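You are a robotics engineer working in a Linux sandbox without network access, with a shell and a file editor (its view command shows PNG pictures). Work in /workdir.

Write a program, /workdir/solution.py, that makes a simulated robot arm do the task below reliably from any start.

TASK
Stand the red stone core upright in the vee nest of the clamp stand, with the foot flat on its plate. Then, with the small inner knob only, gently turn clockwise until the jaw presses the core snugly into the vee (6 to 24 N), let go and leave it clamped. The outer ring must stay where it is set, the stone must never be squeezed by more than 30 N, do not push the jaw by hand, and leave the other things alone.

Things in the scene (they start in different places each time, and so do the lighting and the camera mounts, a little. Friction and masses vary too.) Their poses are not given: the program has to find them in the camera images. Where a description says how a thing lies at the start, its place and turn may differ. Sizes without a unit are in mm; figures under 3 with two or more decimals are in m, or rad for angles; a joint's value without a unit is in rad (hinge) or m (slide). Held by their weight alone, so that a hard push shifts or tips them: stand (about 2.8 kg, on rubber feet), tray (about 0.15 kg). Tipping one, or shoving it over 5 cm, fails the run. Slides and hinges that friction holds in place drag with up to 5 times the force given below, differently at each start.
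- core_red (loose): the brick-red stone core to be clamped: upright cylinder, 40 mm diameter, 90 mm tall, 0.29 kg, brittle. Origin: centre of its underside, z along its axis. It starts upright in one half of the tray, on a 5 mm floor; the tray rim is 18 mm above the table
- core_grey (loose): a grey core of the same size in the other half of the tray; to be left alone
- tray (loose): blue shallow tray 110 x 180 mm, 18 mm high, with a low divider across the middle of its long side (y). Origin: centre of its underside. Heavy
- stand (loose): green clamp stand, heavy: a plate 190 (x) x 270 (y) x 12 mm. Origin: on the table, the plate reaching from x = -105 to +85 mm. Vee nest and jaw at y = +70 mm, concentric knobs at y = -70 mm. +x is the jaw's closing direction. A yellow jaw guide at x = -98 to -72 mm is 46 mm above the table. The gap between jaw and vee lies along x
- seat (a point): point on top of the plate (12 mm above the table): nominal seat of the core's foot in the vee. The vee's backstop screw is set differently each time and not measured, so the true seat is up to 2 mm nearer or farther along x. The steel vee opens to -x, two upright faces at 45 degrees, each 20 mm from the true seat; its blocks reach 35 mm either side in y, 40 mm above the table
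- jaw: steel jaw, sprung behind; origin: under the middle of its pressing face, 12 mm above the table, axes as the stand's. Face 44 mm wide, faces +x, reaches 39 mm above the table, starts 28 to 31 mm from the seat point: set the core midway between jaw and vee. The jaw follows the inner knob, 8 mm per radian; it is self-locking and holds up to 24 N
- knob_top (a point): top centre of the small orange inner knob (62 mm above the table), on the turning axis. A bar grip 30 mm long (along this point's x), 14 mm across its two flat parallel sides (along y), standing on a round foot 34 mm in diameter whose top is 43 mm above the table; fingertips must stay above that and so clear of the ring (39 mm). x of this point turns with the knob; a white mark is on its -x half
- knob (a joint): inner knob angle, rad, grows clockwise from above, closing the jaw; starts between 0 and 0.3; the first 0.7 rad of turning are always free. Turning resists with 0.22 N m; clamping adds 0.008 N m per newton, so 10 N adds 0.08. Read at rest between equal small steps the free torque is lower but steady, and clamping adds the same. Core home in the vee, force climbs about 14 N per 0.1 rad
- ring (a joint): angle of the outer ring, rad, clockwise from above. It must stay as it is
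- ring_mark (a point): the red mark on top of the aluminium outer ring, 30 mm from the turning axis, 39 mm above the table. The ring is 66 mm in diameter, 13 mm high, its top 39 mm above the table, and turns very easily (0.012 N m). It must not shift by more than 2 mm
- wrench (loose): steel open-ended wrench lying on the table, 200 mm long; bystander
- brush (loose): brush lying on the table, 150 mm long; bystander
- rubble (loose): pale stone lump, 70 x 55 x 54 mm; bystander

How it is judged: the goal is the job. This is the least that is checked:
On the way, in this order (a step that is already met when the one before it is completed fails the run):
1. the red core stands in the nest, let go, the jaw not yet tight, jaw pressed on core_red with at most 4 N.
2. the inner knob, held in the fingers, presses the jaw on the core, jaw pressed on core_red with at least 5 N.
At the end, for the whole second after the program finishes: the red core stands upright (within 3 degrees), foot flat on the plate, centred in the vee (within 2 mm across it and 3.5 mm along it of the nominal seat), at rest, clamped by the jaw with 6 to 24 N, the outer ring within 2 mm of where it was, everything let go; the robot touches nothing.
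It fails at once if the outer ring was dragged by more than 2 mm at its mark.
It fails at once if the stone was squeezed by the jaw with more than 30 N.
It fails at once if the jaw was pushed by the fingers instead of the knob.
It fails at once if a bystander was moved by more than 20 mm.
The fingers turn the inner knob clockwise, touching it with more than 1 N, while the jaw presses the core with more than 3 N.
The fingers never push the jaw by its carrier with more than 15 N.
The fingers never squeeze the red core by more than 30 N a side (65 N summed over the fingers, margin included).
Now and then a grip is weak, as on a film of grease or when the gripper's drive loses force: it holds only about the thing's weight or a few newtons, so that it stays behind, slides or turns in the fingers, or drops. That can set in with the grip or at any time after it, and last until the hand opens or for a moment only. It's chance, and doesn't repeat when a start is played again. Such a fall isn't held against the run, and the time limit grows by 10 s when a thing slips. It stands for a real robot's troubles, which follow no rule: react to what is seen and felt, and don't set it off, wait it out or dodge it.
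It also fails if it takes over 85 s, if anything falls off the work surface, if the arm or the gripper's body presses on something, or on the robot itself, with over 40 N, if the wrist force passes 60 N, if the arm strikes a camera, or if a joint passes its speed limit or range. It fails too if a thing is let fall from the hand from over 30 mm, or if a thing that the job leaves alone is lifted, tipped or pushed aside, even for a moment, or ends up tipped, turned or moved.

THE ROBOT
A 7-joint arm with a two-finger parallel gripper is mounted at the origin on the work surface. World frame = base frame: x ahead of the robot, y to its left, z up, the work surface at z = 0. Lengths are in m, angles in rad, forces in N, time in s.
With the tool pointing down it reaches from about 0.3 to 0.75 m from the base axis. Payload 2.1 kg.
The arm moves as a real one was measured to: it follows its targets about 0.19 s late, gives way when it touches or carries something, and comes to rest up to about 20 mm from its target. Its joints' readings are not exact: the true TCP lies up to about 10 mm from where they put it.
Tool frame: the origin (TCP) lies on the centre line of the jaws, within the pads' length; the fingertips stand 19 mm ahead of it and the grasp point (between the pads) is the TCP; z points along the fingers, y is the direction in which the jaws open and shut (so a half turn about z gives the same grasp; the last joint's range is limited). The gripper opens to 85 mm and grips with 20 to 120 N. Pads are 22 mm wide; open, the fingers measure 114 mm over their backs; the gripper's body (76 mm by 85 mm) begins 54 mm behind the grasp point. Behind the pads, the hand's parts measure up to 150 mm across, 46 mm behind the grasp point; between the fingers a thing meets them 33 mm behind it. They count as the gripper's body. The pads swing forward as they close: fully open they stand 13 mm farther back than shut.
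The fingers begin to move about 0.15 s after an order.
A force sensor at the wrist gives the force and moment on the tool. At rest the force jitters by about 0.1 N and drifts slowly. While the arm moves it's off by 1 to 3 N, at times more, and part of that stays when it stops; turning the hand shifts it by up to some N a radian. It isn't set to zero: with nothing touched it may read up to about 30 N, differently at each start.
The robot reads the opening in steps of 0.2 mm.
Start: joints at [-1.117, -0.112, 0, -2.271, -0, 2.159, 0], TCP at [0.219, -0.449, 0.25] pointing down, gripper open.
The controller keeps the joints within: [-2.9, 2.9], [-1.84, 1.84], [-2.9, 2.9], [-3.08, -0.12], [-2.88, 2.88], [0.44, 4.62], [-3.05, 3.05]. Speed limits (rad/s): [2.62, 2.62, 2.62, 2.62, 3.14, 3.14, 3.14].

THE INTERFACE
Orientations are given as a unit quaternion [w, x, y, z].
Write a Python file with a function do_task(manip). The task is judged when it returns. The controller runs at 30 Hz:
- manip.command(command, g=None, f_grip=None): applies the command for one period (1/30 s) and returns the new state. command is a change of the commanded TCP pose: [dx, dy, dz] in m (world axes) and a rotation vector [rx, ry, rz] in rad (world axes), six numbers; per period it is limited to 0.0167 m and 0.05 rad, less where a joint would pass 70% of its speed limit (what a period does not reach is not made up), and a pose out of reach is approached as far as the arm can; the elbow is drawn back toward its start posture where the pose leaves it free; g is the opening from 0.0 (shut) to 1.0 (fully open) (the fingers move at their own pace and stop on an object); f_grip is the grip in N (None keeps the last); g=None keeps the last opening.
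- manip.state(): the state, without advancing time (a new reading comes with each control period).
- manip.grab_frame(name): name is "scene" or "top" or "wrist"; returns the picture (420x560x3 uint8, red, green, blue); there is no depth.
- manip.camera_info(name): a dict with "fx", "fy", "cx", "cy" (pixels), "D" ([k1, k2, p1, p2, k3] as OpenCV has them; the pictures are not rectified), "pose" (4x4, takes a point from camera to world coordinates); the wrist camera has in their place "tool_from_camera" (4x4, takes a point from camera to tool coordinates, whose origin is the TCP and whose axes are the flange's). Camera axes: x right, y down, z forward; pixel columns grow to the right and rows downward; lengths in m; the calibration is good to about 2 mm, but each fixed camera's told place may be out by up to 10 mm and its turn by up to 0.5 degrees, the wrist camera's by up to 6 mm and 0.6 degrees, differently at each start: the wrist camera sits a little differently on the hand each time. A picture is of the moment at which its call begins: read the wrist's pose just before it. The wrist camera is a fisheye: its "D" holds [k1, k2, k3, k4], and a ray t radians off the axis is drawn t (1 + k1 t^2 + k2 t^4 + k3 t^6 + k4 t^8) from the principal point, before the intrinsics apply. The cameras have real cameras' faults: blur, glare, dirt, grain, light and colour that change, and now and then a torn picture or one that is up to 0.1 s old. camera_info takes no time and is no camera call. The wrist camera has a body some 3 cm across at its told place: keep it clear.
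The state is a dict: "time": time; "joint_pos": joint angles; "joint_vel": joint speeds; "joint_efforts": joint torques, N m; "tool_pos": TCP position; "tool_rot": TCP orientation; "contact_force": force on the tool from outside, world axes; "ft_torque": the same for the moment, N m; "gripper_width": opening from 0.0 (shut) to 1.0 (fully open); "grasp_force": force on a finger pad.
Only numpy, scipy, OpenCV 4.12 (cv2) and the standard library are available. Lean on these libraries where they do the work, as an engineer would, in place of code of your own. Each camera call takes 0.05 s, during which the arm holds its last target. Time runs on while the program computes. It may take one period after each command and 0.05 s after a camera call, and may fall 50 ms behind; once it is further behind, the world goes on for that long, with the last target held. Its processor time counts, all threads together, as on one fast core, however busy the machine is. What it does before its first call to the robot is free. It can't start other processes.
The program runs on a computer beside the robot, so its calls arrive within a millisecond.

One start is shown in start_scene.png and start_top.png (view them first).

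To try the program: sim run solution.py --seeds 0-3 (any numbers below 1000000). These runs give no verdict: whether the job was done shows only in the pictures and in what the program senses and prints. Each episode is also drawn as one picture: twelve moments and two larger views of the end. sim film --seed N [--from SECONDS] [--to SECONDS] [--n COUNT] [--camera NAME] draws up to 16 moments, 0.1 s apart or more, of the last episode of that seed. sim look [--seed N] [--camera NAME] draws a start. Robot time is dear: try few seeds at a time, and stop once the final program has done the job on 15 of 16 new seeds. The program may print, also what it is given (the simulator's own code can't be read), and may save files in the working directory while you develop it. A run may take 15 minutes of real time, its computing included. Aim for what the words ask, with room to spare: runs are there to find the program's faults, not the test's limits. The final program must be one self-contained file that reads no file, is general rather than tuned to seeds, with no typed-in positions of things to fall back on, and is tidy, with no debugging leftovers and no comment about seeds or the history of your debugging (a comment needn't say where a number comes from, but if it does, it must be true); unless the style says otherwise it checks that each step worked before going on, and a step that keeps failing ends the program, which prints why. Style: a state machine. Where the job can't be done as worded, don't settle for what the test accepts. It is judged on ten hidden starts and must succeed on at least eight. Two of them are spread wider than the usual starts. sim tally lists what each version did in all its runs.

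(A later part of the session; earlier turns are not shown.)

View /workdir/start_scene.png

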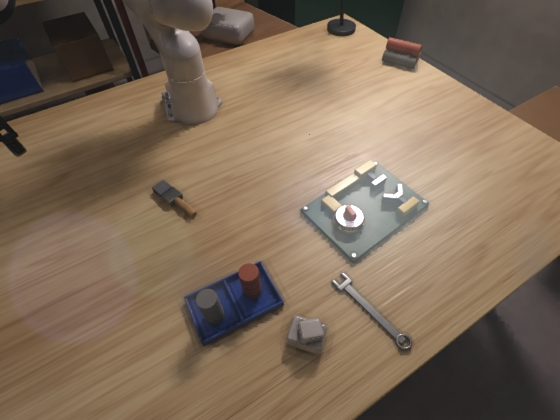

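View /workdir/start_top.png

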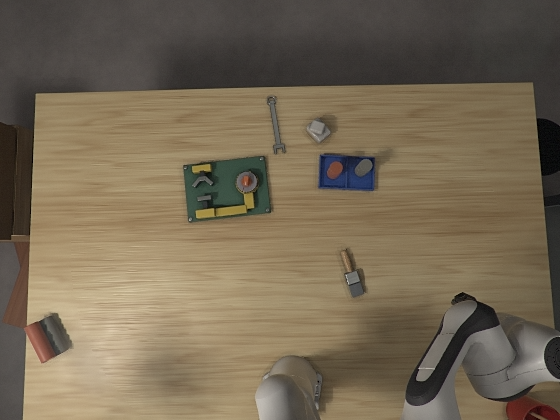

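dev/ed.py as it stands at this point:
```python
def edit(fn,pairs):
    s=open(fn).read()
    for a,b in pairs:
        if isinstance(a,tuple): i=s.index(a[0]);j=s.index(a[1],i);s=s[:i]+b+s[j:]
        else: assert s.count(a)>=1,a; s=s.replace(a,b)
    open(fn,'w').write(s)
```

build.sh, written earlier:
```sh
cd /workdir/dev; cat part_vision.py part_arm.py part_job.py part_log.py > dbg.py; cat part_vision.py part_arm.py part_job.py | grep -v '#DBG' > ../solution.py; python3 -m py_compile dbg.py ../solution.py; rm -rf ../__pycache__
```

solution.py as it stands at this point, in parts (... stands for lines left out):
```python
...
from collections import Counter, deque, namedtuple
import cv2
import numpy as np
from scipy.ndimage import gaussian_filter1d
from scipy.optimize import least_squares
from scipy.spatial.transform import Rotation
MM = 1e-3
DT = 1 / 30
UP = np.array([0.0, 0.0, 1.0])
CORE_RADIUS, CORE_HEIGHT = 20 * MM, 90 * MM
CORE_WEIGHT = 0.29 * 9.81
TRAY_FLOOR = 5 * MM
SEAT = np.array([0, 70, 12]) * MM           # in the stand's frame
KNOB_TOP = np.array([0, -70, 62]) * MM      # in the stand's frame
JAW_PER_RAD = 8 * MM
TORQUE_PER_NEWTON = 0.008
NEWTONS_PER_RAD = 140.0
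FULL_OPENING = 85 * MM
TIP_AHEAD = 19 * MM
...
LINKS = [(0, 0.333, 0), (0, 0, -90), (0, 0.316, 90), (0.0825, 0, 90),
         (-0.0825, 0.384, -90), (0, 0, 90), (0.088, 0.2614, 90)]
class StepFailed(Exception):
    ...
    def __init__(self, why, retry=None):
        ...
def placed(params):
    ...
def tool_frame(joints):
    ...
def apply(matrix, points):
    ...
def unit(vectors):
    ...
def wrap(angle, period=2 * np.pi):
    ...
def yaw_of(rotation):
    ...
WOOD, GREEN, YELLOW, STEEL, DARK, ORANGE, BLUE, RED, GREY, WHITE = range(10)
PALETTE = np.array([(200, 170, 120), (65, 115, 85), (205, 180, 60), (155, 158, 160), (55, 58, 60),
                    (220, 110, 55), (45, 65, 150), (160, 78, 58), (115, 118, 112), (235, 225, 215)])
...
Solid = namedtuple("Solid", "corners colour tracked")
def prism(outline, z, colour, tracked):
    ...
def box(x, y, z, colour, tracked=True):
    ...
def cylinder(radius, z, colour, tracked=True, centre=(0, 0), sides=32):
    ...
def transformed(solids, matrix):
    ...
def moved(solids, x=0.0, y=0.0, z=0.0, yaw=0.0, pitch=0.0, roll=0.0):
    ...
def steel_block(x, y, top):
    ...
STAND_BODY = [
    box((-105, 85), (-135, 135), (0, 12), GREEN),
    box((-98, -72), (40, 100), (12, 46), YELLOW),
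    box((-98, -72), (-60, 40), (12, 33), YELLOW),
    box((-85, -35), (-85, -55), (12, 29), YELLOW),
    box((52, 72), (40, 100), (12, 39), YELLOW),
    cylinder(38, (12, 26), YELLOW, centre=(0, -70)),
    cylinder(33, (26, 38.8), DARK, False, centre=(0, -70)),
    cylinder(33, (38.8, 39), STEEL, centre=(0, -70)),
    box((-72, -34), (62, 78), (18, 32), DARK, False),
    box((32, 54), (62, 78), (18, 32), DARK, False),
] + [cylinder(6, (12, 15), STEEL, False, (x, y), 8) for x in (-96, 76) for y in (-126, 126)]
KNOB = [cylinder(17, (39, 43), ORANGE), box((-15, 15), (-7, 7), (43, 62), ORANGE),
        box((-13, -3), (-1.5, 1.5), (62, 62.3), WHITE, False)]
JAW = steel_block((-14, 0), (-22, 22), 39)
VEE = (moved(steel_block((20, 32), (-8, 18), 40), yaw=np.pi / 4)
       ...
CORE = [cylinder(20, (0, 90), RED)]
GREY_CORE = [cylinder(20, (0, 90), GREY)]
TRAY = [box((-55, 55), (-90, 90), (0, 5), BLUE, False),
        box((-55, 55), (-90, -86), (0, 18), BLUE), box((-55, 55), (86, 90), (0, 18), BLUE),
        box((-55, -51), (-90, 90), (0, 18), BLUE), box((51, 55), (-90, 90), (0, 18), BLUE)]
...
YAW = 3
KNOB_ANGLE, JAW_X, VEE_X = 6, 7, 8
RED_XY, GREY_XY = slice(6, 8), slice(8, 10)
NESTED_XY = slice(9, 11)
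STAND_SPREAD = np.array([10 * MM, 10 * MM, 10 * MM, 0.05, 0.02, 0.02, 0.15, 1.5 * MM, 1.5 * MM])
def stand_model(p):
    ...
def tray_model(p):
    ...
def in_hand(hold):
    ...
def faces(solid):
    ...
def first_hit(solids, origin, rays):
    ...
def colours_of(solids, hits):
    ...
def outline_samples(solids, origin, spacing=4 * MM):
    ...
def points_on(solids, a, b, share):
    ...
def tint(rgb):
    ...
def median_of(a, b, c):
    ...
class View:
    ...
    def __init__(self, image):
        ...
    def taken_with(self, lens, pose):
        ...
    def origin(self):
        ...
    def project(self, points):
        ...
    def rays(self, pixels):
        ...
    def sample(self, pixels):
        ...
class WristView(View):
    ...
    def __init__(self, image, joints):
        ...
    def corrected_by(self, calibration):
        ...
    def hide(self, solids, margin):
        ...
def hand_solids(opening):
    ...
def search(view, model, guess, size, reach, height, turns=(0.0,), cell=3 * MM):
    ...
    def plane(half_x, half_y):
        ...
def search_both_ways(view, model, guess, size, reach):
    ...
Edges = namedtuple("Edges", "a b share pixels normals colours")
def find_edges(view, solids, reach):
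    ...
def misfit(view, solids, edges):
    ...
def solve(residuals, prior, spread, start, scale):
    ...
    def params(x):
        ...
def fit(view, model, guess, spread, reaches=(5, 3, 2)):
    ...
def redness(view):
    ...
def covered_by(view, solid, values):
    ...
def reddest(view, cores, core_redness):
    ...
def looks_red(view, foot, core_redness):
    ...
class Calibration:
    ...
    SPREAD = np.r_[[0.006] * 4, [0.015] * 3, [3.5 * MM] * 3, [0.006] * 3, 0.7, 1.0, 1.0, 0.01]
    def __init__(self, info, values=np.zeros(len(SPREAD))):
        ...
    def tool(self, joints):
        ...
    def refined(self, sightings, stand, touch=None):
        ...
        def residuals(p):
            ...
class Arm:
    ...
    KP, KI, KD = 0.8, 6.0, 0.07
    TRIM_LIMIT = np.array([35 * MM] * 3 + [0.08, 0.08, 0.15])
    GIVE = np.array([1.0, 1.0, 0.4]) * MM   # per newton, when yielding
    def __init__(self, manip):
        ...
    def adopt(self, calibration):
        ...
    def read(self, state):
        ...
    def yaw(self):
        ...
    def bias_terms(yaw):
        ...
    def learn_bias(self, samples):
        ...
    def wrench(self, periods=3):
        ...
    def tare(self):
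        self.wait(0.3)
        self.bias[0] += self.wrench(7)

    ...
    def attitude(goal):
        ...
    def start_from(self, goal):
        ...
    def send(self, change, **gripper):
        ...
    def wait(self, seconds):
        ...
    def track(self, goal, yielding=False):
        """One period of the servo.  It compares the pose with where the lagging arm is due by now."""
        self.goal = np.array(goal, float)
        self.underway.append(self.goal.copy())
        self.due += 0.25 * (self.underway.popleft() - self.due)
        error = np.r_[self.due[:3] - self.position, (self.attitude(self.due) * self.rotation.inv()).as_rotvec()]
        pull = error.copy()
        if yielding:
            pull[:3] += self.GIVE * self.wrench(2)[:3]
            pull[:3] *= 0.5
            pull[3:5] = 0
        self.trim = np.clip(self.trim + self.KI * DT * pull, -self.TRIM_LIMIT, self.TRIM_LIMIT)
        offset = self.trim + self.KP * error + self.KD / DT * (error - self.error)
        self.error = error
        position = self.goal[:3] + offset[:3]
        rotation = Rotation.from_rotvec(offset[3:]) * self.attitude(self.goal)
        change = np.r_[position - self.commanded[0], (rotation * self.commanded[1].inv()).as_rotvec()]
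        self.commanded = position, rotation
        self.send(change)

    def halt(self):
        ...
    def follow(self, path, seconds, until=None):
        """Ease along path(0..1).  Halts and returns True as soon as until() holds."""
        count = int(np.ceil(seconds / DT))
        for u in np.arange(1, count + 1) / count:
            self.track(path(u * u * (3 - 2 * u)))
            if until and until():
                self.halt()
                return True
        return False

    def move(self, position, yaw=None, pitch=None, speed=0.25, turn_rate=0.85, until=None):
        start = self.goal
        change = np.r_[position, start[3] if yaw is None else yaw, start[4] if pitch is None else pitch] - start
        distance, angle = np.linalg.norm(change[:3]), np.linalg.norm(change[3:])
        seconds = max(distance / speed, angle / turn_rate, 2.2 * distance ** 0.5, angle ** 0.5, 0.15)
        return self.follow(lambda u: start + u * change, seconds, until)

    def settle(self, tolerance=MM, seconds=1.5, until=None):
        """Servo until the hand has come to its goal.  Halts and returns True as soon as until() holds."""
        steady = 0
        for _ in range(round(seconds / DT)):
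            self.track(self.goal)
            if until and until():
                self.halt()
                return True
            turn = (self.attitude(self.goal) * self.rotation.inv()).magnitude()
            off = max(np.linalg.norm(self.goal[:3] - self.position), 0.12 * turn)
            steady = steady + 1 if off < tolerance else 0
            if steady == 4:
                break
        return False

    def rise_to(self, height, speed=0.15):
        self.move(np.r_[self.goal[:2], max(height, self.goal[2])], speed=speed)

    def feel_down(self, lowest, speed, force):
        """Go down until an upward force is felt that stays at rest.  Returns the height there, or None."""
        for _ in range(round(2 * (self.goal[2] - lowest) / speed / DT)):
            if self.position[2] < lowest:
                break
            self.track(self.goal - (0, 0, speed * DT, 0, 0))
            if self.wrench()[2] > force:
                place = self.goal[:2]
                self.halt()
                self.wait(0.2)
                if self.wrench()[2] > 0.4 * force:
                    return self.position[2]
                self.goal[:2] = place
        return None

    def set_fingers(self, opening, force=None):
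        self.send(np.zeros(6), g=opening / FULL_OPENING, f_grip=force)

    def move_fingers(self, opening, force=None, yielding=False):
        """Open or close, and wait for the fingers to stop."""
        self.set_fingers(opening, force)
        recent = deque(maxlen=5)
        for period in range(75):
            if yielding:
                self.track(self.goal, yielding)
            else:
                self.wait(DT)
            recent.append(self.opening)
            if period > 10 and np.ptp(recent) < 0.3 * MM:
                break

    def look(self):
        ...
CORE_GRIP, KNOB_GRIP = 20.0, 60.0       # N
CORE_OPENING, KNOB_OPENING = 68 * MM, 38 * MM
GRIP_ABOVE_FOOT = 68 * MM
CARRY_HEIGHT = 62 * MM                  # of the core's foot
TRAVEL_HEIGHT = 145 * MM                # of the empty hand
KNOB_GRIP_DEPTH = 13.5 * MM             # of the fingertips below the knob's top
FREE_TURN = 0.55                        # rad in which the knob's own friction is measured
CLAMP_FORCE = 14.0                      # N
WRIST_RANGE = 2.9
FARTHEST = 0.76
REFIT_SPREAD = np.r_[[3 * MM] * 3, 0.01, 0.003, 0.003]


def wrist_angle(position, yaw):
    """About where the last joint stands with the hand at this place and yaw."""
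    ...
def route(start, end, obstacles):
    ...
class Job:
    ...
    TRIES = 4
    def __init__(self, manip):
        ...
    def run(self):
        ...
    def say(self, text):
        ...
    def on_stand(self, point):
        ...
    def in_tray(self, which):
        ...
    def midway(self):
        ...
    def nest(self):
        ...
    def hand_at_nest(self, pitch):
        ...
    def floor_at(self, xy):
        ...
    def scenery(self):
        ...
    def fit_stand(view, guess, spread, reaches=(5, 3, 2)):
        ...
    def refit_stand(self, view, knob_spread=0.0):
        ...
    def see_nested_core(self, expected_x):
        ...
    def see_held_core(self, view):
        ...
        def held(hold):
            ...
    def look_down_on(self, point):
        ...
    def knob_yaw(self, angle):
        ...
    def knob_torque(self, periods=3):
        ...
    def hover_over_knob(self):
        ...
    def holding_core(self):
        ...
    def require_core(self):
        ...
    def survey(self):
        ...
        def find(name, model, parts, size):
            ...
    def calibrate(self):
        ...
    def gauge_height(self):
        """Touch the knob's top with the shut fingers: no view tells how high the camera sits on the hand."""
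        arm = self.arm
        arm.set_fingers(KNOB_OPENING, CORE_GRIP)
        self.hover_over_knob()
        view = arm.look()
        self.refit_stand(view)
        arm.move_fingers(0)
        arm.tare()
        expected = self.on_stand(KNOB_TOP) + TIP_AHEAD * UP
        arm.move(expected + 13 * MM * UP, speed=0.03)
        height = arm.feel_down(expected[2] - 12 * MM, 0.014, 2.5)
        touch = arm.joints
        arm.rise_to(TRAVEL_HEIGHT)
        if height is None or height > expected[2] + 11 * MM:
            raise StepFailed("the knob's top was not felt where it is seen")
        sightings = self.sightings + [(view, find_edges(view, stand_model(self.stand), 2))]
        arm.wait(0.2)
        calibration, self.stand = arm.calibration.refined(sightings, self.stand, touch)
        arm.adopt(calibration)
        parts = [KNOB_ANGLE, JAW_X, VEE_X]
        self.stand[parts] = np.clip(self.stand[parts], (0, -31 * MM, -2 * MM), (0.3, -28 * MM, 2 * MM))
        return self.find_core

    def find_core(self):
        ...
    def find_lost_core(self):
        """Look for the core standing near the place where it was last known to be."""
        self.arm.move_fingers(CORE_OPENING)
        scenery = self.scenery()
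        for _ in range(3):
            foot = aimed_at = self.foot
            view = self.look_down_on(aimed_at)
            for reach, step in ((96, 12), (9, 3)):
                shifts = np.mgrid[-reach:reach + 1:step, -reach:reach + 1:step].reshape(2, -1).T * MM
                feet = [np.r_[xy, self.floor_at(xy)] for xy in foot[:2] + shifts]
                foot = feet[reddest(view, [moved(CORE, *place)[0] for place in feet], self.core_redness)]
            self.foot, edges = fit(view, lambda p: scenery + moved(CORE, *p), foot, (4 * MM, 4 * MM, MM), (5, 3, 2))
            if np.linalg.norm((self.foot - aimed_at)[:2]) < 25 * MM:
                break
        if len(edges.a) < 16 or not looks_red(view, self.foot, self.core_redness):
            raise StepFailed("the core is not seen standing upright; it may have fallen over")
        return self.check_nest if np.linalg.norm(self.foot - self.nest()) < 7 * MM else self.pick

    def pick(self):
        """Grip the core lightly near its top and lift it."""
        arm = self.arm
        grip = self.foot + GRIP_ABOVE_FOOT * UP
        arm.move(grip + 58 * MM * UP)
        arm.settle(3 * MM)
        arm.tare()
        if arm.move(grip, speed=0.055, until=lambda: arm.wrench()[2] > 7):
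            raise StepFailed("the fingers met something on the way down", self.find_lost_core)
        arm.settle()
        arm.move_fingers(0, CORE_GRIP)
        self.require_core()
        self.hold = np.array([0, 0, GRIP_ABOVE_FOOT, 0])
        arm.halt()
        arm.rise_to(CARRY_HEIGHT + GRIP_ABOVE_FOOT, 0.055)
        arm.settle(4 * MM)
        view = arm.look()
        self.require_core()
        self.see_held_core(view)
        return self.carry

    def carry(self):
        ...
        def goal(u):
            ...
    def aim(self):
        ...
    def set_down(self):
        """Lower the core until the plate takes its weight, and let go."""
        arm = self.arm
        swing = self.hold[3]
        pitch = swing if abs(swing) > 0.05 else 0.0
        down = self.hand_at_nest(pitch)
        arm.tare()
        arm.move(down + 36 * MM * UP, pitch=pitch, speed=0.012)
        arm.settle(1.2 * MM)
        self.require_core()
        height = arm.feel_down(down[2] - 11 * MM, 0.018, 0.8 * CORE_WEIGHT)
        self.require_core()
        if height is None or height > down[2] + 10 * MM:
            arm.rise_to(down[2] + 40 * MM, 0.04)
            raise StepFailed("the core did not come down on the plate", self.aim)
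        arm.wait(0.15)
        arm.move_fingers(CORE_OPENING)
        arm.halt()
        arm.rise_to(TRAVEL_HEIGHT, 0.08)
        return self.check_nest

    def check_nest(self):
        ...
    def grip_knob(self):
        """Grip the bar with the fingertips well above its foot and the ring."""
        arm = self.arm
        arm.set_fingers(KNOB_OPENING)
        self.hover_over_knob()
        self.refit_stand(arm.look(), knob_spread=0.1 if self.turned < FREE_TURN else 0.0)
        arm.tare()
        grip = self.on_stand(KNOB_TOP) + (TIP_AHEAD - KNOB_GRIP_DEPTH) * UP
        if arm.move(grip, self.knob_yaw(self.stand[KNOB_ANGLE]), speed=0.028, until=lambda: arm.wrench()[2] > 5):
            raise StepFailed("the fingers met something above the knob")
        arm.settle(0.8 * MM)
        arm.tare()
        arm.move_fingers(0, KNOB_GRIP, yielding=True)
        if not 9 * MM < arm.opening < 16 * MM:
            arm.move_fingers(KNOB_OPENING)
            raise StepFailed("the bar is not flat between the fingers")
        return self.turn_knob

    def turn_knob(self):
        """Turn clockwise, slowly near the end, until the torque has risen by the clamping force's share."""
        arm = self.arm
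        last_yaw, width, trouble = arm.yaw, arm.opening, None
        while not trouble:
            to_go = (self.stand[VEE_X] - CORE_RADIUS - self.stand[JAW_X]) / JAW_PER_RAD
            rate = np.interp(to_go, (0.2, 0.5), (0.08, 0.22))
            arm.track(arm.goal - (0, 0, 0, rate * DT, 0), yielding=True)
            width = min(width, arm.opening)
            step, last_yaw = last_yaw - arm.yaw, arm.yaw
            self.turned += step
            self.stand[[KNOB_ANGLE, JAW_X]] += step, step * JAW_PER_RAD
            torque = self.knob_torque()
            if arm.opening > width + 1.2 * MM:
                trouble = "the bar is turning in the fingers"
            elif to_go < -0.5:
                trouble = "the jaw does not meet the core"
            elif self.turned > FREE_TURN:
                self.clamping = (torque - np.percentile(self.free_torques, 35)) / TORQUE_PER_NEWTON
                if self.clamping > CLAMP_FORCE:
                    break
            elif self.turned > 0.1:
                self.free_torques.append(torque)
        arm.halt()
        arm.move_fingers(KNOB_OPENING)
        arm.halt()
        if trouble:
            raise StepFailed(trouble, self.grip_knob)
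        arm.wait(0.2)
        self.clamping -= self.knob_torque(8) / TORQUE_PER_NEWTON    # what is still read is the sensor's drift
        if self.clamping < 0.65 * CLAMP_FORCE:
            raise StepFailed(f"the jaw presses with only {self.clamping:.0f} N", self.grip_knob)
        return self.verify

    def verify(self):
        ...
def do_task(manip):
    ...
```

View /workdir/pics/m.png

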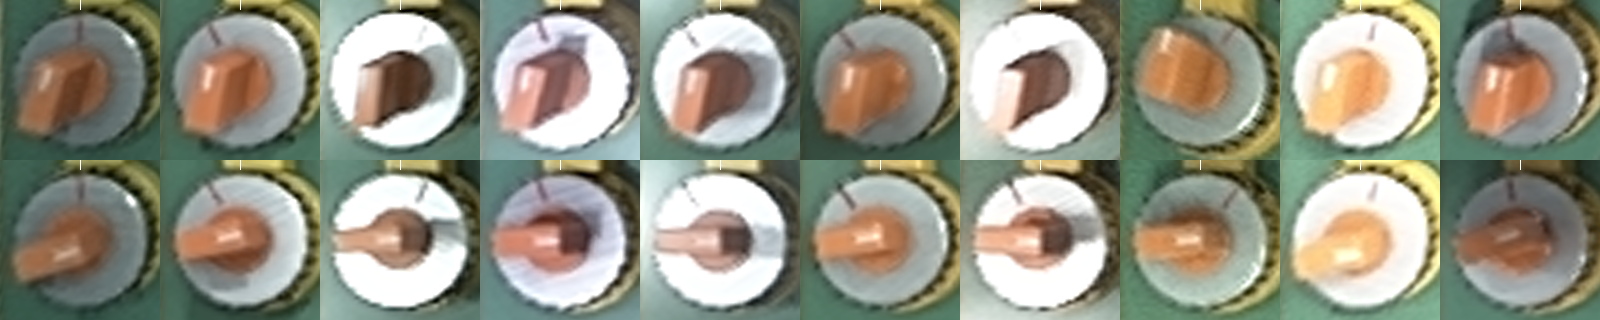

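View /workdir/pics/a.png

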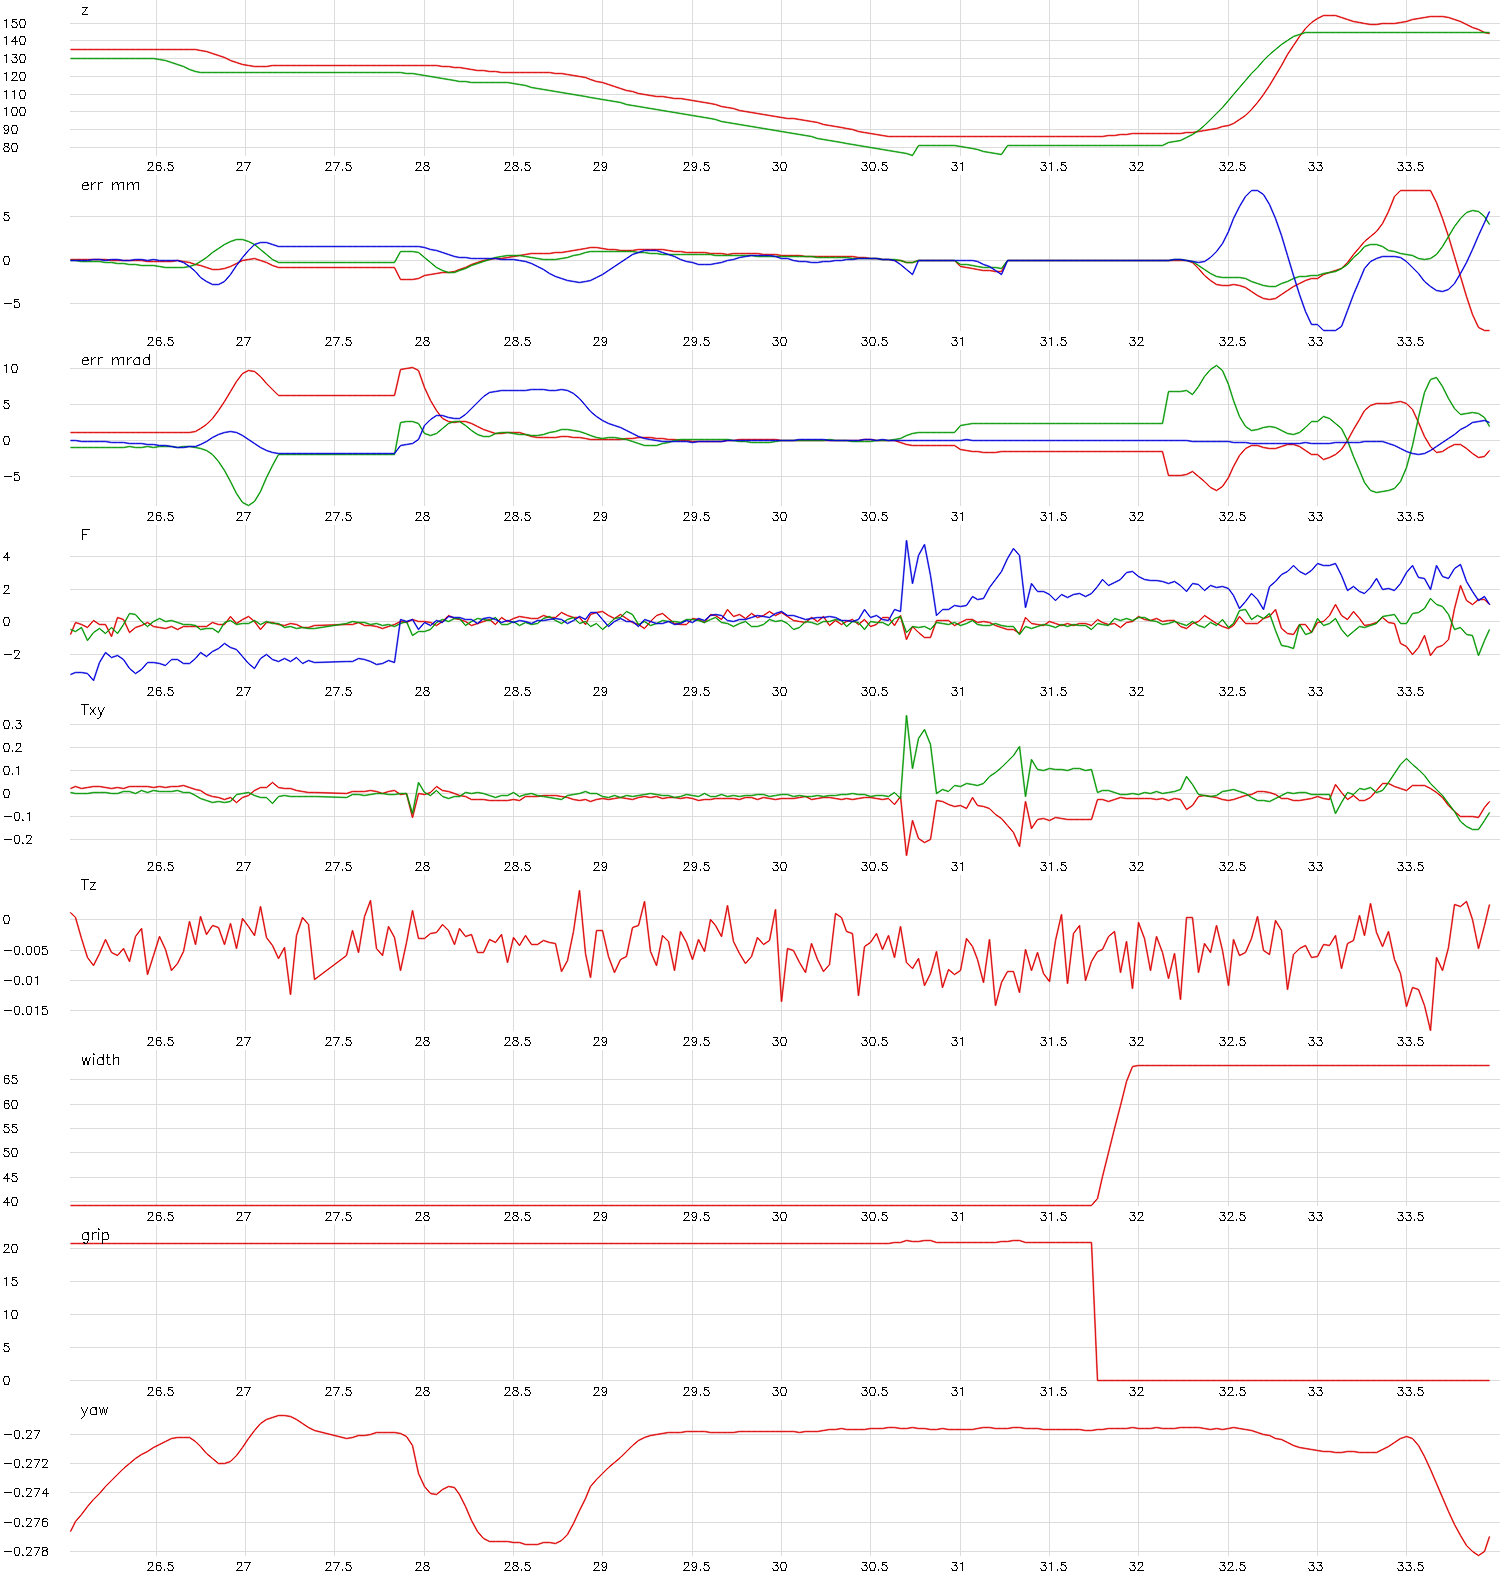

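```bash
cd /workdir/dev; python3 - <<'E'
from ed import edit
edit('part_arm.py',[(('    def feel_down','    def set_fingers'),'''    def feel_down(self, lowest, speed, force):
        """Go down until a lasting upward force is felt.  Returns the height there, or None."""
        while self.goal[2] > lowest - 0.2 * speed:
            self.track(self.goal - (0, 0, speed * DT, 0, 0))
            if min(self.wrench(6)[2], self.wrench(2)[2]) > force:
                self.start_from(np.r_[self.goal[:2], self.position[2], self.goal[3:]])
                return self.position[2]
        return None

'''),('''            if yielding:
                self.track(self.goal, yielding)
            else:
                self.wait(DT)
''','''            self.track(self.goal, yielding)
'''),('''        self.wait(0.3)
        self.bias[0]''','''        for _ in range(9):
            self.track(self.goal)
        self.bias[0]'''),
(('    def settle','            turn = '),'''    def settle(self, tolerance=MM):
        """Servo until the hand has come to its goal, for 1.5 s at most."""
        steady = 0
        for _ in range(round(1.5 / DT)):
            self.track(self.goal)
'''),("                break\n        return False\n\n    def rise_to","                break\n\n    def rise_to")])
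edit('part_job.py',[("0.018, 0.8 * CORE_WEIGHT","0.018, 0.9 * CORE_WEIGHT"),("down[2] - 11 * MM","down[2] - 13 * MM"),("        arm.wait(0.15)\n        print('   rest', arm.wrench().round(2), ((arm.position - down) * 1e3).round(1))  #DBG\n",""),
("expected[2] - 12 * MM","expected[2] - 14 * MM"),
("        arm.move_fingers(KNOB_OPENING)\n        arm.halt()","        arm.move_fingers(KNOB_OPENING, yielding=True)\n        arm.halt()"),("            arm.move_fingers(KNOB_OPENING)\n","            arm.move_fingers(KNOB_OPENING, yielding=True)\n"),
("        arm.move_fingers(CORE_OPENING)\n        arm.halt()\n","        arm.move_fingers(CORE_OPENING)\n"),("        arm.halt()\n        arm.rise_to(CARRY","        arm.rise_to(CARRY"),("WRIST_RANGE = 2.9","WRIST_RANGE = 2.7")])
E
sh build.sh; sed -n '/-- arm$/,$p' ../solution.py; awk 'length>120' ../solution.py
```

```bash
cd /workdir/dev; python3 - <<'E'
import pickle,numpy as np
for n in (7203,25695,49826,44870):
    info,log,fr=pickle.load(open(f'../data/r_{n}.pkl','rb'));q=np.array([l[2]['joint_pos'] for l in log]);i=q[:,6].argmax();l=log[i];g=l[3]
    print(n,round(l[2]['time'],1),q[i].round(2),'est',np.arctan2(g[1],g[0])-g[3],q.min(0).round(2),q.max(0).round(2))
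E
```

```text
# ---------------------------------------------------------------- arm

class Arm:
    """Pose servo, wrist sensor and gripper.  A goal is x, y, z, yaw and pitch of the downward hand."""

    KP, KI, KD = 0.8, 6.0, 0.07
    TRIM_LIMIT = np.array([35 * MM] * 3 + [0.08, 0.08, 0.15])
    GIVE = np.array([1.0, 1.0, 0.4]) * MM   # per newton, when yielding

    def __init__(self, manip):
        self.manip = manip
        self.trim = np.zeros(6)
        self.bias = np.zeros((5, 6))
        self.readings = deque(maxlen=30)
        self.goal = np.zeros(5)
        self.adopt(Calibration(manip.camera_info("wrist")))

    def adopt(self, calibration):
        """Measure the pose by this calibration from now on, without moving."""
        self.calibration = calibration
        self.read(self.manip.state())
        self.start_from(np.r_[self.position, self.yaw, 0.0])
        self.commanded = self.position + self.trim[:3], Rotation.from_rotvec(self.trim[3:]) * self.rotation

    def read(self, state):
        self.joints = np.array(state["joint_pos"])
        tool = self.calibration.tool(self.joints)
        self.position, self.rotation = tool[:3, 3], Rotation.from_matrix(tool[:3, :3])
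        self.opening, self.grip = state["gripper_width"] * FULL_OPENING, state["grasp_force"]
        self.readings.append(np.r_[state["contact_force"], state["ft_torque"]])

    @property
    def yaw(self):
        return self.goal[3] + wrap(yaw_of(self.rotation) - self.goal[3])

    @staticmethod
    def bias_terms(yaw):
        return np.array([1, np.cos(yaw), np.sin(yaw), np.cos(2 * yaw), np.sin(2 * yaw)])

    def learn_bias(self, samples):
        """Fit the sensor's idle reading to the hand's yaw, from (yaw, wrench) samples."""
        terms = np.array([self.bias_terms(yaw) for yaw, _ in samples])
        damping = np.diag([0, 0.01, 0.01, 0.05, 0.05])
        self.bias = np.linalg.solve(terms.T @ terms + damping, terms.T @ np.array([w for _, w in samples]))

    def wrench(self, periods=3):
        return np.mean(list(self.readings)[-periods:], axis=0) - self.bias_terms(self.yaw) @ self.bias

    def tare(self):
        for _ in range(9):
            self.track(self.goal)
        self.bias[0] += self.wrench(7)

    @staticmethod
    def attitude(goal):
        return Rotation.from_euler("ZYX", [goal[3], goal[4], np.pi])

    def start_from(self, goal):
        self.goal, self.due = goal.copy(), goal.copy()
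        self.underway = deque([goal.copy()] * 3)
        self.error = np.zeros(6)

    def send(self, change, **gripper):
        self.read(self.manip.command(change, **gripper))

    def wait(self, seconds):
        for _ in range(round(seconds / DT)):
            self.send(np.zeros(6))

    def track(self, goal, yielding=False):
        """One period of the servo.  It compares the pose with where the lagging arm is due by now."""
        self.goal = np.array(goal, float)
        self.underway.append(self.goal.copy())
        self.due += 0.25 * (self.underway.popleft() - self.due)
        error = np.r_[self.due[:3] - self.position, (self.attitude(self.due) * self.rotation.inv()).as_rotvec()]
        pull = error.copy()
        if yielding:
            pull[:3] += self.GIVE * self.wrench(2)[:3]
            pull[:3] *= 0.5
            pull[3:5] = 0
        self.trim = np.clip(self.trim + self.KI * DT * pull, -self.TRIM_LIMIT, self.TRIM_LIMIT)
        offset = self.trim + self.KP * error + self.KD / DT * (error - self.error)
        self.error = error
        position = self.goal[:3] + offset[:3]
        rotation = Rotation.from_rotvec(offset[3:]) * self.attitude(self.goal)
        change = np.r_[position - self.commanded[0], (rotation * self.commanded[1].inv()).as_rotvec()]
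        self.commanded = position, rotation
        self.send(change)

    def halt(self):
        self.start_from(np.r_[self.position, self.yaw, self.due[4]])
        self.track(self.goal)

    def follow(self, path, seconds, until=None):
        """Ease along path(0..1).  Halts and returns True as soon as until() holds."""
        count = int(np.ceil(seconds / DT))
        for u in np.arange(1, count + 1) / count:
            self.track(path(u * u * (3 - 2 * u)))
            if until and until():
                self.halt()
                return True
        return False

    def move(self, position, yaw=None, pitch=None, speed=0.25, turn_rate=0.85, until=None):
        start = self.goal
        change = np.r_[position, start[3] if yaw is None else yaw, start[4] if pitch is None else pitch] - start
        distance, angle = np.linalg.norm(change[:3]), np.linalg.norm(change[3:])
        seconds = max(distance / speed, angle / turn_rate, 2.2 * distance ** 0.5, angle ** 0.5, 0.15)
        return self.follow(lambda u: start + u * change, seconds, until)

    def settle(self, tolerance=MM):
        """Servo until the hand has come to its goal, for 1.5 s at most."""
        steady = 0
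        for _ in range(round(1.5 / DT)):
            self.track(self.goal)
            turn = (self.attitude(self.goal) * self.rotation.inv()).magnitude()
            off = max(np.linalg.norm(self.goal[:3] - self.position), 0.12 * turn)
            steady = steady + 1 if off < tolerance else 0
            if steady == 4:
                break

    def rise_to(self, height, speed=0.15):
        self.move(np.r_[self.goal[:2], max(height, self.goal[2])], speed=speed)

    def feel_down(self, lowest, speed, force):
        """Go down until a lasting upward force is felt.  Returns the height there, or None."""
        while self.goal[2] > lowest - 0.2 * speed:
            self.track(self.goal - (0, 0, speed * DT, 0, 0))
            if min(self.wrench(6)[2], self.wrench(2)[2]) > force:
                self.start_from(np.r_[self.goal[:2], self.position[2], self.goal[3:]])
                return self.position[2]
        return None

    def set_fingers(self, opening, force=None):
        self.send(np.zeros(6), g=opening / FULL_OPENING, f_grip=force)

    def move_fingers(self, opening, force=None, yielding=False):
        """Open or close, and wait for the fingers to stop."""
        self.set_fingers(opening, force)
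        recent = deque(maxlen=5)
        for period in range(75):
            self.track(self.goal, yielding)
            recent.append(self.opening)
            if period > 10 and np.ptp(recent) < 0.3 * MM:
                break

    def look(self):
        """A wrist picture with the arm at rest: the median of three, which drops a torn one."""
        self.wait(0.2)
        images = [self.manip.grab_frame("wrist")]
        self.read(self.manip.state())
        images += [self.manip.grab_frame("wrist") for _ in range(2)]
        view = WristView(median_of(*images), self.joints).corrected_by(self.calibration)
        view.hide(hand_solids(self.opening), 5)
        return view


# ---------------------------------------------------------------- the job

CORE_GRIP, KNOB_GRIP = 20.0, 60.0       # N
CORE_OPENING, KNOB_OPENING = 68 * MM, 38 * MM
GRIP_ABOVE_FOOT = 68 * MM
CARRY_HEIGHT = 62 * MM                  # of the core's foot
TRAVEL_HEIGHT = 145 * MM                # of the empty hand
KNOB_GRIP_DEPTH = 13.5 * MM             # of the fingertips below the knob's top
FREE_TURN = 0.55                        # rad in which the knob's own friction is measured
CLAMP_FORCE = 14.0                      # N
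WRIST_RANGE = 2.7
FARTHEST = 0.76
REFIT_SPREAD = np.r_[[3 * MM] * 3, 0.01, 0.003, 0.003]


def wrist_angle(position, yaw):
    """About where the last joint stands with the hand at this place and yaw."""
    return np.arctan2(position[1], position[0]) - yaw


def route(start, end, obstacles):
    """A short smooth level path that keeps off (centre, radius) obstacles."""
    u = np.linspace(0, 1, 60)[:, None]
    across = unit((end - start)[::-1] * (1, -1))
    bulges = np.linspace(-0.3, 0.3, 21)
    first, second = (b.reshape(-1, 1, 1) for b in np.meshgrid(bulges, bulges))
    paths = start + u * (end - start) + 3 * u * (1 - u) * ((1 - u) * first + u * second) * across
    intrusion = np.max([radius - np.linalg.norm(paths - centre, axis=2).min(1) for centre, radius in obstacles], 0)
    reach = np.linalg.norm(paths, axis=2)
    overreach = np.maximum(reach.max(1) - 0.72, 0.33 - reach.min(1))
    lengths = np.linalg.norm(np.diff(paths, axis=1), axis=2).sum(1)
    best = np.argmin(lengths + 20 * (intrusion.clip(0) + overreach.clip(0)))
    return paths[best]


class Job:
    """The state machine.  Each state returns the next one, or raises StepFailed."""

    TRIES = 4

    def __init__(self, manip):
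        self.manip, self.arm = manip, Arm(manip)
        self.stand = self.tray = None   # model parameters
        self.sightings = []             # views of the stand, for the calibration
        self.core_redness = None
        self.foot = None                # where the red core was last known to be
        self.hold = None                # how it sits in the fingers, see in_hand()
        self.half_turn = 0.0            # of the hand on the knob, where the wrist's range calls for it
        self.free_torques = []          # the knob's torque before the jaw can press
        self.turned = 0.0               # the knob's turn so far
        self.clamping = 0.0             # the jaw's force, as last felt

    def run(self):
        state, failures = self.survey, Counter()
        while state:
            name = state.__name__
            try:
                state = state()
            except StepFailed as failure:
                failures[name] += 1
                self.say(f"{name} failed: {failure}")
                if failures[name] == self.TRIES:
                    self.say(f"giving up: {name} keeps failing")
                    return
                state = failure.retry or state

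    def say(self, text):
        print(f"{self.manip.state()['time']:5.1f} s  {text}")

    # ------------------------------------------------------------ finding things

    def on_stand(self, point):
        return apply(placed(self.stand), point)

    def in_tray(self, which):
        return apply(placed(self.tray), np.r_[self.tray[which], TRAY_FLOOR])

    def midway(self):
        """The core's offset from the nominal seat when it stands midway between the jaw and the vee."""
        return (self.stand[JAW_X] + CORE_RADIUS + self.stand[VEE_X]) / 2

    def nest(self):
        return self.on_stand(SEAT + (self.midway(), 0, 0))

    def hand_at_nest(self, pitch):
        """Where the hand is when the held core's foot is in the nest."""
        return self.nest() - self.arm.attitude([0, 0, 0, self.stand[YAW], pitch]).apply(in_hand(self.hold)[:3, 3])

    def floor_at(self, xy):
        """Height of the plate, the tray's floor or the table at this place."""
        x, y, _ = apply(np.linalg.inv(placed(self.stand)), np.r_[xy, 0])
        if -105 * MM < x < 85 * MM and abs(y) < 135 * MM:
            return SEAT[2]
        x, y, _ = apply(np.linalg.inv(placed(self.tray)), np.r_[xy, 0])
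        return TRAY_FLOOR if abs(x) < 55 * MM and abs(y) < 90 * MM else 0.0

    def scenery(self):
        solids = stand_model(self.stand) + tray_model(self.tray)
        return [s._replace(tracked=False) for s in solids if s.colour != RED]

    @staticmethod
    def fit_stand(view, guess, spread, reaches=(5, 3, 2)):
        stand, edges = fit(view, stand_model, guess, spread, reaches)
        if len(edges.a) < 70:
            raise StepFailed("the stand does not match the wrist picture")
        return stand, edges

    def refit_stand(self, view, knob_spread=0.0):
        """Place the stand anew: a little of the arm's error remains, and changes from pose to pose."""
        self.stand, _ = self.fit_stand(view, self.stand, np.r_[REFIT_SPREAD, knob_spread, 0, 0])

    def see_nested_core(self, expected_x):
        """The core's offset from the nominal seat, seen from straight above, or None if it is not there."""
        view = self.look_down_on(self.on_stand(SEAT))
        spread = np.r_[REFIT_SPREAD, 0, 0, 0, 4 * MM, 4 * MM]
        p, edges = self.fit_stand(view, np.r_[self.stand, expected_x, 0], spread)
        self.stand = p[:len(self.stand)]
        self.foot = self.on_stand(SEAT + np.r_[p[NESTED_XY], 0])
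        if np.sum(edges.colours == RED) < 12 or not looks_red(view, self.foot, self.core_redness):
            return None
        return p[NESTED_XY]

    def see_held_core(self, view):
        """Measure how the core sits in the fingers: it may have slid down or swung."""
        def held(hold):
            return transformed(CORE, view.tool @ in_hand(hold))

        # The foot's edge moves alike for a slide and a swing; the size of the red patch tells which.
        holds = self.hold + np.outer(np.arange(-4, 37, 4), (0, 0, MM, 0))
        best = reddest(view, [held(hold)[0] for hold in holds], self.core_redness)
        if holds[best, 2] > self.hold[2] + 6 * MM:
            guess, spread = holds[best], (0.3 * MM, 2 * MM, 15 * MM, 0.003)
        else:
            guess, spread = self.hold, (1.5 * MM, 2 * MM, MM, 0.025)
        scenery = self.scenery()
        self.hold, _ = fit(view, lambda hold: scenery + held(hold), guess, spread, (6, 3, 2))

    def look_down_on(self, point):
        """A view from above, with the open fingers turned well clear of the grey core."""
        arm = self.arm
        yaw, to_grey = self.stand[YAW], self.in_tray(GREY_XY) - point
        if np.linalg.norm(to_grey[:2]) < 0.13:
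            off = wrap(yaw - np.arctan2(to_grey[1], to_grey[0]), np.pi)
            yaw += np.clip(off, -0.7, 0.7) - off
        arm.set_fingers(CORE_OPENING)
        arm.rise_to(TRAVEL_HEIGHT)
        camera = arm.attitude([0, 0, 0, yaw, 0]).apply(arm.calibration.mount[:3, 3])
        place = point[:2] - 0.9 * camera[:2]
        arm.move(np.r_[place * min(1, FARTHEST / np.linalg.norm(place)), TRAVEL_HEIGHT], yaw, 0)
        arm.settle(4 * MM)
        return arm.look()

    def knob_yaw(self, angle):
        """The hand's yaw that fits the knob at this angle."""
        return self.stand[YAW] + self.half_turn - angle

    def knob_torque(self, periods=3):
        return -self.arm.wrench(periods)[3:] @ self.arm.rotation.apply(UP)

    def hover_over_knob(self):
        above = self.on_stand(KNOB_TOP) + (TIP_AHEAD + 22 * MM) * UP
        yaw = self.knob_yaw(self.stand[KNOB_ANGLE])
        if np.linalg.norm(above[:2] - self.arm.goal[:2]) > 20 * MM:
            self.arm.move(np.r_[above[:2], self.arm.goal[2]], yaw)
        self.arm.move(above, yaw)
        self.arm.settle(2 * MM)

    def holding_core(self):
        return abs(self.arm.opening - 2 * CORE_RADIUS) < 4 * MM

    def require_core(self):
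        self.foot = np.r_[self.arm.position[:2], self.floor_at(self.arm.position[:2])]
        if not self.holding_core():
            raise StepFailed("the core is not in the fingers", self.find_lost_core)

    # ------------------------------------------------------------ states

    def survey(self):
        """Find the stand and the tray in the top camera's picture."""
        info = self.manip.camera_info("top")
        view = View(median_of(*(self.manip.grab_frame("top") for _ in range(3)))).taken_with(info, info["pose"])

        def find(name, model, parts, size):
            mid_reach = np.r_[0.52, 0, 0, 0, 0, 0, parts]
            p, _ = search(view, model, mid_reach, size, (0.3, 0.52), 15 * MM, np.radians(range(0, 360, 6)), 5 * MM)
            p, score = search_both_ways(view, model, p, size, 0.03)
            if score < 0.4:
                raise StepFailed(f"the {name} is not in the top picture")
            return p

        self.stand = find("stand", stand_model, (0.15, -29.5 * MM, 0), 0.19)
        self.tray = find("tray", tray_model, np.array([0, 45, 0, -45]) * MM, 0.12)
        self.half_turn = np.pi if wrist_angle(self.on_stand(KNOB_TOP), self.stand[YAW] - 2.1) > WRIST_RANGE else 0.0
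        return self.calibrate

    def calibrate(self):
        """Rehearse the knob's turn above the stand, to learn the arm's, camera's and sensor's errors."""
        arm, samples, self.sightings = self.arm, [], []
        stations = [(self.on_stand(np.array(place) * MM), self.knob_yaw(angle))
                    for place, angle in (((-10, -30, 135), 2.05), ((30, 0, 130), 1.0), ((10, 60, 125), -0.1))]
        arm.move(stations[0][0] + 30 * MM * UP, stations[0][1], speed=0.27)
        arm.move(*stations[0])
        for place, yaw in stations:
            arm.move(place, yaw, until=lambda: samples.append((arm.yaw, arm.readings[-1])))
            arm.settle(4 * MM)
            view = arm.look()
            samples += [(arm.yaw, reading) for reading in list(arm.readings)[-6:]]
            guess, _ = search(view, stand_model, self.stand, 0.17, (0.045, 0.045), SEAT[2])
            stand, _ = self.fit_stand(view, guess, STAND_SPREAD, (7, 5, 3, 2))
            self.sightings.append((view, find_edges(view, stand_model(stand), 2)))
        arm.learn_bias(samples)
        calibration, self.stand = arm.calibration.refined(self.sightings, stand)
        arm.adopt(calibration)
        return self.gauge_height

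    def gauge_height(self):
        """Touch the knob's top with the shut fingers: no view tells how high the camera sits on the hand."""
        arm = self.arm
        arm.set_fingers(KNOB_OPENING, CORE_GRIP)
        self.hover_over_knob()
        view = arm.look()
        self.refit_stand(view)
        arm.move_fingers(0)
        arm.tare()
        expected = self.on_stand(KNOB_TOP) + TIP_AHEAD * UP
        arm.move(expected + 13 * MM * UP, speed=0.03)
        height = arm.feel_down(expected[2] - 14 * MM, 0.014, 2.5)
        touch = arm.joints
        arm.rise_to(TRAVEL_HEIGHT)
        if height is None or height > expected[2] + 11 * MM:
            raise StepFailed("the knob's top was not felt where it is seen")
        sightings = self.sightings + [(view, find_edges(view, stand_model(self.stand), 2))]
        arm.wait(0.2)
        calibration, self.stand = arm.calibration.refined(sightings, self.stand, touch)
        arm.adopt(calibration)
        parts = [KNOB_ANGLE, JAW_X, VEE_X]
        self.stand[parts] = np.clip(self.stand[parts], (0, -31 * MM, -2 * MM), (0.3, -28 * MM, 2 * MM))
        return self.find_core

    def find_core(self):
        """Fit the tray and both cores to a view from above."""
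        view = self.look_down_on(self.in_tray(RED_XY))
        guess, _ = search_both_ways(view, tray_model, self.tray, 0.12, 0.045)
        spread = np.r_[10 * MM, 10 * MM, 0, 0.05, 0, 0, [8 * MM] * 4]
        tray, edges = fit(view, tray_model, guess, spread, (12, 7, 3, 2))
        self.core_redness = np.median(covered_by(view, tray_model(tray)[-1], redness(view)))
        if np.sum(edges.colours == RED) < 14 or not self.core_redness > 0.05:
            raise StepFailed("the red core is not seen in the tray")
        if np.sum(edges.colours == GREY) < 20:
            tray[GREY_XY] = guess[GREY_XY]
        self.tray = tray
        self.foot = self.in_tray(RED_XY)
        return self.pick

    def find_lost_core(self):
        """Look for the core standing near the place where it was last known to be."""
        self.arm.move_fingers(CORE_OPENING)
        scenery = self.scenery()
        for _ in range(3):
            foot = aimed_at = self.foot
            view = self.look_down_on(aimed_at)
            for reach, step in ((96, 12), (9, 3)):
                shifts = np.mgrid[-reach:reach + 1:step, -reach:reach + 1:step].reshape(2, -1).T * MM
                feet = [np.r_[xy, self.floor_at(xy)] for xy in foot[:2] + shifts]
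                foot = feet[reddest(view, [moved(CORE, *place)[0] for place in feet], self.core_redness)]
            self.foot, edges = fit(view, lambda p: scenery + moved(CORE, *p), foot, (4 * MM, 4 * MM, MM), (5, 3, 2))
            if np.linalg.norm((self.foot - aimed_at)[:2]) < 25 * MM:
                break
        if len(edges.a) < 16 or not looks_red(view, self.foot, self.core_redness):
            raise StepFailed("the core is not seen standing upright; it may have fallen over")
        return self.check_nest if np.linalg.norm(self.foot - self.nest()) < 7 * MM else self.pick

    def pick(self):
        """Grip the core lightly near its top and lift it."""
        arm = self.arm
        grip = self.foot + GRIP_ABOVE_FOOT * UP
        arm.move(grip + 58 * MM * UP)
        arm.settle(3 * MM)
        arm.tare()
        if arm.move(grip, speed=0.055, until=lambda: arm.wrench()[2] > 7):
            raise StepFailed("the fingers met something on the way down", self.find_lost_core)
        arm.settle()
        arm.move_fingers(0, CORE_GRIP)
        self.require_core()
        self.hold = np.array([0, 0, GRIP_ABOVE_FOOT, 0])
        arm.rise_to(CARRY_HEIGHT + GRIP_ABOVE_FOOT, 0.055)
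        arm.settle(4 * MM)
        view = arm.look()
        self.require_core()
        self.see_held_core(view)
        return self.carry

    def carry(self):
        """Take the core to the nest, low over the table and around the grey core and the knobs."""
        arm = self.arm
        start = arm.goal
        end = np.r_[self.nest()[:2], CARRY_HEIGHT + self.hold[2], self.stand[YAW], 0]
        obstacles = [(self.in_tray(GREY_XY)[:2], 68 * MM), (self.on_stand(KNOB_TOP)[:2], 90 * MM)]
        path = route(start[:2], end[:2], obstacles)
        run = np.r_[0, np.cumsum(np.linalg.norm(np.diff(path, axis=0), axis=1))]

        def goal(u):
            return np.r_[[np.interp(u * run[-1], run, column) for column in path.T], (start + u * (end - start))[2:]]

        arm.follow(goal, max(run[-1] / 0.14, abs(end[3] - start[3]) / 0.85, 0.6), lambda: not self.holding_core())
        self.require_core()
        return self.aim

    def aim(self):
        """Just above the nest, measure the core's foot against the stand in one picture."""
        arm = self.arm
        arm.move(self.hand_at_nest(arm.goal[4]) + 42 * MM * UP, speed=0.03)
        arm.settle(2 * MM)
        view = arm.look()
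        self.require_core()
        self.see_held_core(view)
        view.hide(transformed(CORE, in_hand(self.hold)), 3)
        self.refit_stand(view)
        return self.set_down

    def set_down(self):
        """Lower the core until the plate takes its weight, and let go."""
        arm = self.arm
        swing = self.hold[3]
        pitch = swing if abs(swing) > 0.05 else 0.0
        down = self.hand_at_nest(pitch)
        arm.tare()
        arm.move(down + 36 * MM * UP, pitch=pitch, speed=0.012)
        arm.settle(1.2 * MM)
        self.require_core()
        height = arm.feel_down(down[2] - 13 * MM, 0.018, 0.9 * CORE_WEIGHT)
        self.require_core()
        if height is None or height > down[2] + 10 * MM:
            arm.rise_to(down[2] + 40 * MM, 0.04)
            raise StepFailed("the core did not come down on the plate", self.aim)
        arm.move_fingers(CORE_OPENING)
        arm.rise_to(TRAVEL_HEIGHT, 0.08)
        return self.check_nest

    def check_nest(self):
        """Off the vee's middle the core could wedge on one face."""
        offset = self.see_nested_core(self.midway())
        if offset is None:
            raise StepFailed("the core is not seen standing in the nest", self.find_lost_core)
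        if abs(offset[1]) > 2 * MM:
            raise StepFailed(f"the core stands {offset[1] / MM:.1f} mm off the vee's middle", self.pick)
        return self.grip_knob

    def grip_knob(self):
        """Grip the bar with the fingertips well above its foot and the ring."""
        arm = self.arm
        arm.set_fingers(KNOB_OPENING)
        self.hover_over_knob()
        self.refit_stand(arm.look(), knob_spread=0.1 if self.turned < FREE_TURN else 0.0)
        arm.tare()
        grip = self.on_stand(KNOB_TOP) + (TIP_AHEAD - KNOB_GRIP_DEPTH) * UP
        if arm.move(grip, self.knob_yaw(self.stand[KNOB_ANGLE]), speed=0.028, until=lambda: arm.wrench()[2] > 5):
            raise StepFailed("the fingers met something above the knob")
        arm.settle(0.8 * MM)
        arm.tare()
        arm.move_fingers(0, KNOB_GRIP, yielding=True)
        if not 9 * MM < arm.opening < 16 * MM:
            arm.move_fingers(KNOB_OPENING, yielding=True)
            raise StepFailed("the bar is not flat between the fingers")
        return self.turn_knob

    def turn_knob(self):
        """Turn clockwise, slowly near the end, until the torque has risen by the clamping force's share."""
        arm = self.arm
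        last_yaw, width, trouble = arm.yaw, arm.opening, None
        while not trouble:
            to_go = (self.stand[VEE_X] - CORE_RADIUS - self.stand[JAW_X]) / JAW_PER_RAD
            rate = np.interp(to_go, (0.2, 0.5), (0.08, 0.22))
            arm.track(arm.goal - (0, 0, 0, rate * DT, 0), yielding=True)
            width = min(width, arm.opening)
            step, last_yaw = last_yaw - arm.yaw, arm.yaw
            self.turned += step
            self.stand[[KNOB_ANGLE, JAW_X]] += step, step * JAW_PER_RAD
            torque = self.knob_torque()
            if arm.opening > width + 1.2 * MM:
                trouble = "the bar is turning in the fingers"
            elif to_go < -0.5:
                trouble = "the jaw does not meet the core"
            elif self.turned > FREE_TURN:
                self.clamping = (torque - np.percentile(self.free_torques, 35)) / TORQUE_PER_NEWTON
                if self.clamping > CLAMP_FORCE:
                    break
            elif self.turned > 0.1:
                self.free_torques.append(torque)
        arm.halt()
        arm.move_fingers(KNOB_OPENING, yielding=True)
        arm.halt()
        if trouble:
            raise StepFailed(trouble, self.grip_knob)
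        arm.wait(0.2)
        self.clamping -= self.knob_torque(8) / TORQUE_PER_NEWTON    # what is still read is the sensor's drift
        if self.clamping < 0.65 * CLAMP_FORCE:
            raise StepFailed(f"the jaw presses with only {self.clamping:.0f} N", self.grip_knob)
        return self.verify

    def verify(self):
        """Draw back and see that the core sits in the vee."""
        self.arm.rise_to(TRAVEL_HEIGHT, 0.08)
        offset = self.see_nested_core(self.stand[VEE_X])
        if offset is None:
            raise StepFailed("the core is not seen standing in the vee")
        along, across = (offset - (self.stand[VEE_X], 0)) / MM
        where = f"seen {along:.1f} mm along and {across:.1f} mm across from the vee's seat"
        if abs(along) > 3 or abs(across) > 2:
            raise StepFailed(f"the core is not home: {where}")
        self.say(f"done: the core is clamped with about {self.clamping:.0f} N, {where}")
        return None


def do_task(manip):
    Job(manip).run()
```

```text
7203 4.3 [-0.04  0.26  0.57 -2.19 -0.21  2.39  2.92] est 2.775484217645819 [-1.12 -0.57 -0.23 -2.76 -0.21  2.16 -0.  ] [ 0.6   0.52  0.91 -1.68  0.37  2.68  2.92]
25695 4.3 [ 0.03  0.32  0.48 -2.05 -0.21  2.31  2.98] est 2.8421913837147548 [-1.12 -0.51 -0.12 -2.71 -0.21  2.13  0.  ] [ 0.58  0.64  0.84 -1.48  0.32  2.55  2.98]
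49826 4.1 [-0.25  0.12  0.74 -2.38 -0.11  2.46  2.77] est 2.689908991534829 [-1.12 -0.63 -0.1  -2.8  -0.13  2.16 -0.01] [ 0.62  0.6   0.97 -1.55  0.43  2.65  2.77]
44870 4.1 [-0.08  0.41  0.38 -1.94 -0.21  2.3   2.7 ] est 2.566764091805175 [-1.12 -0.33 -0.08 -2.57 -0.21  2.09 -0.72] [ 0.36  0.7   0.65 -1.39  0.17  2.64  2.7 ]
```

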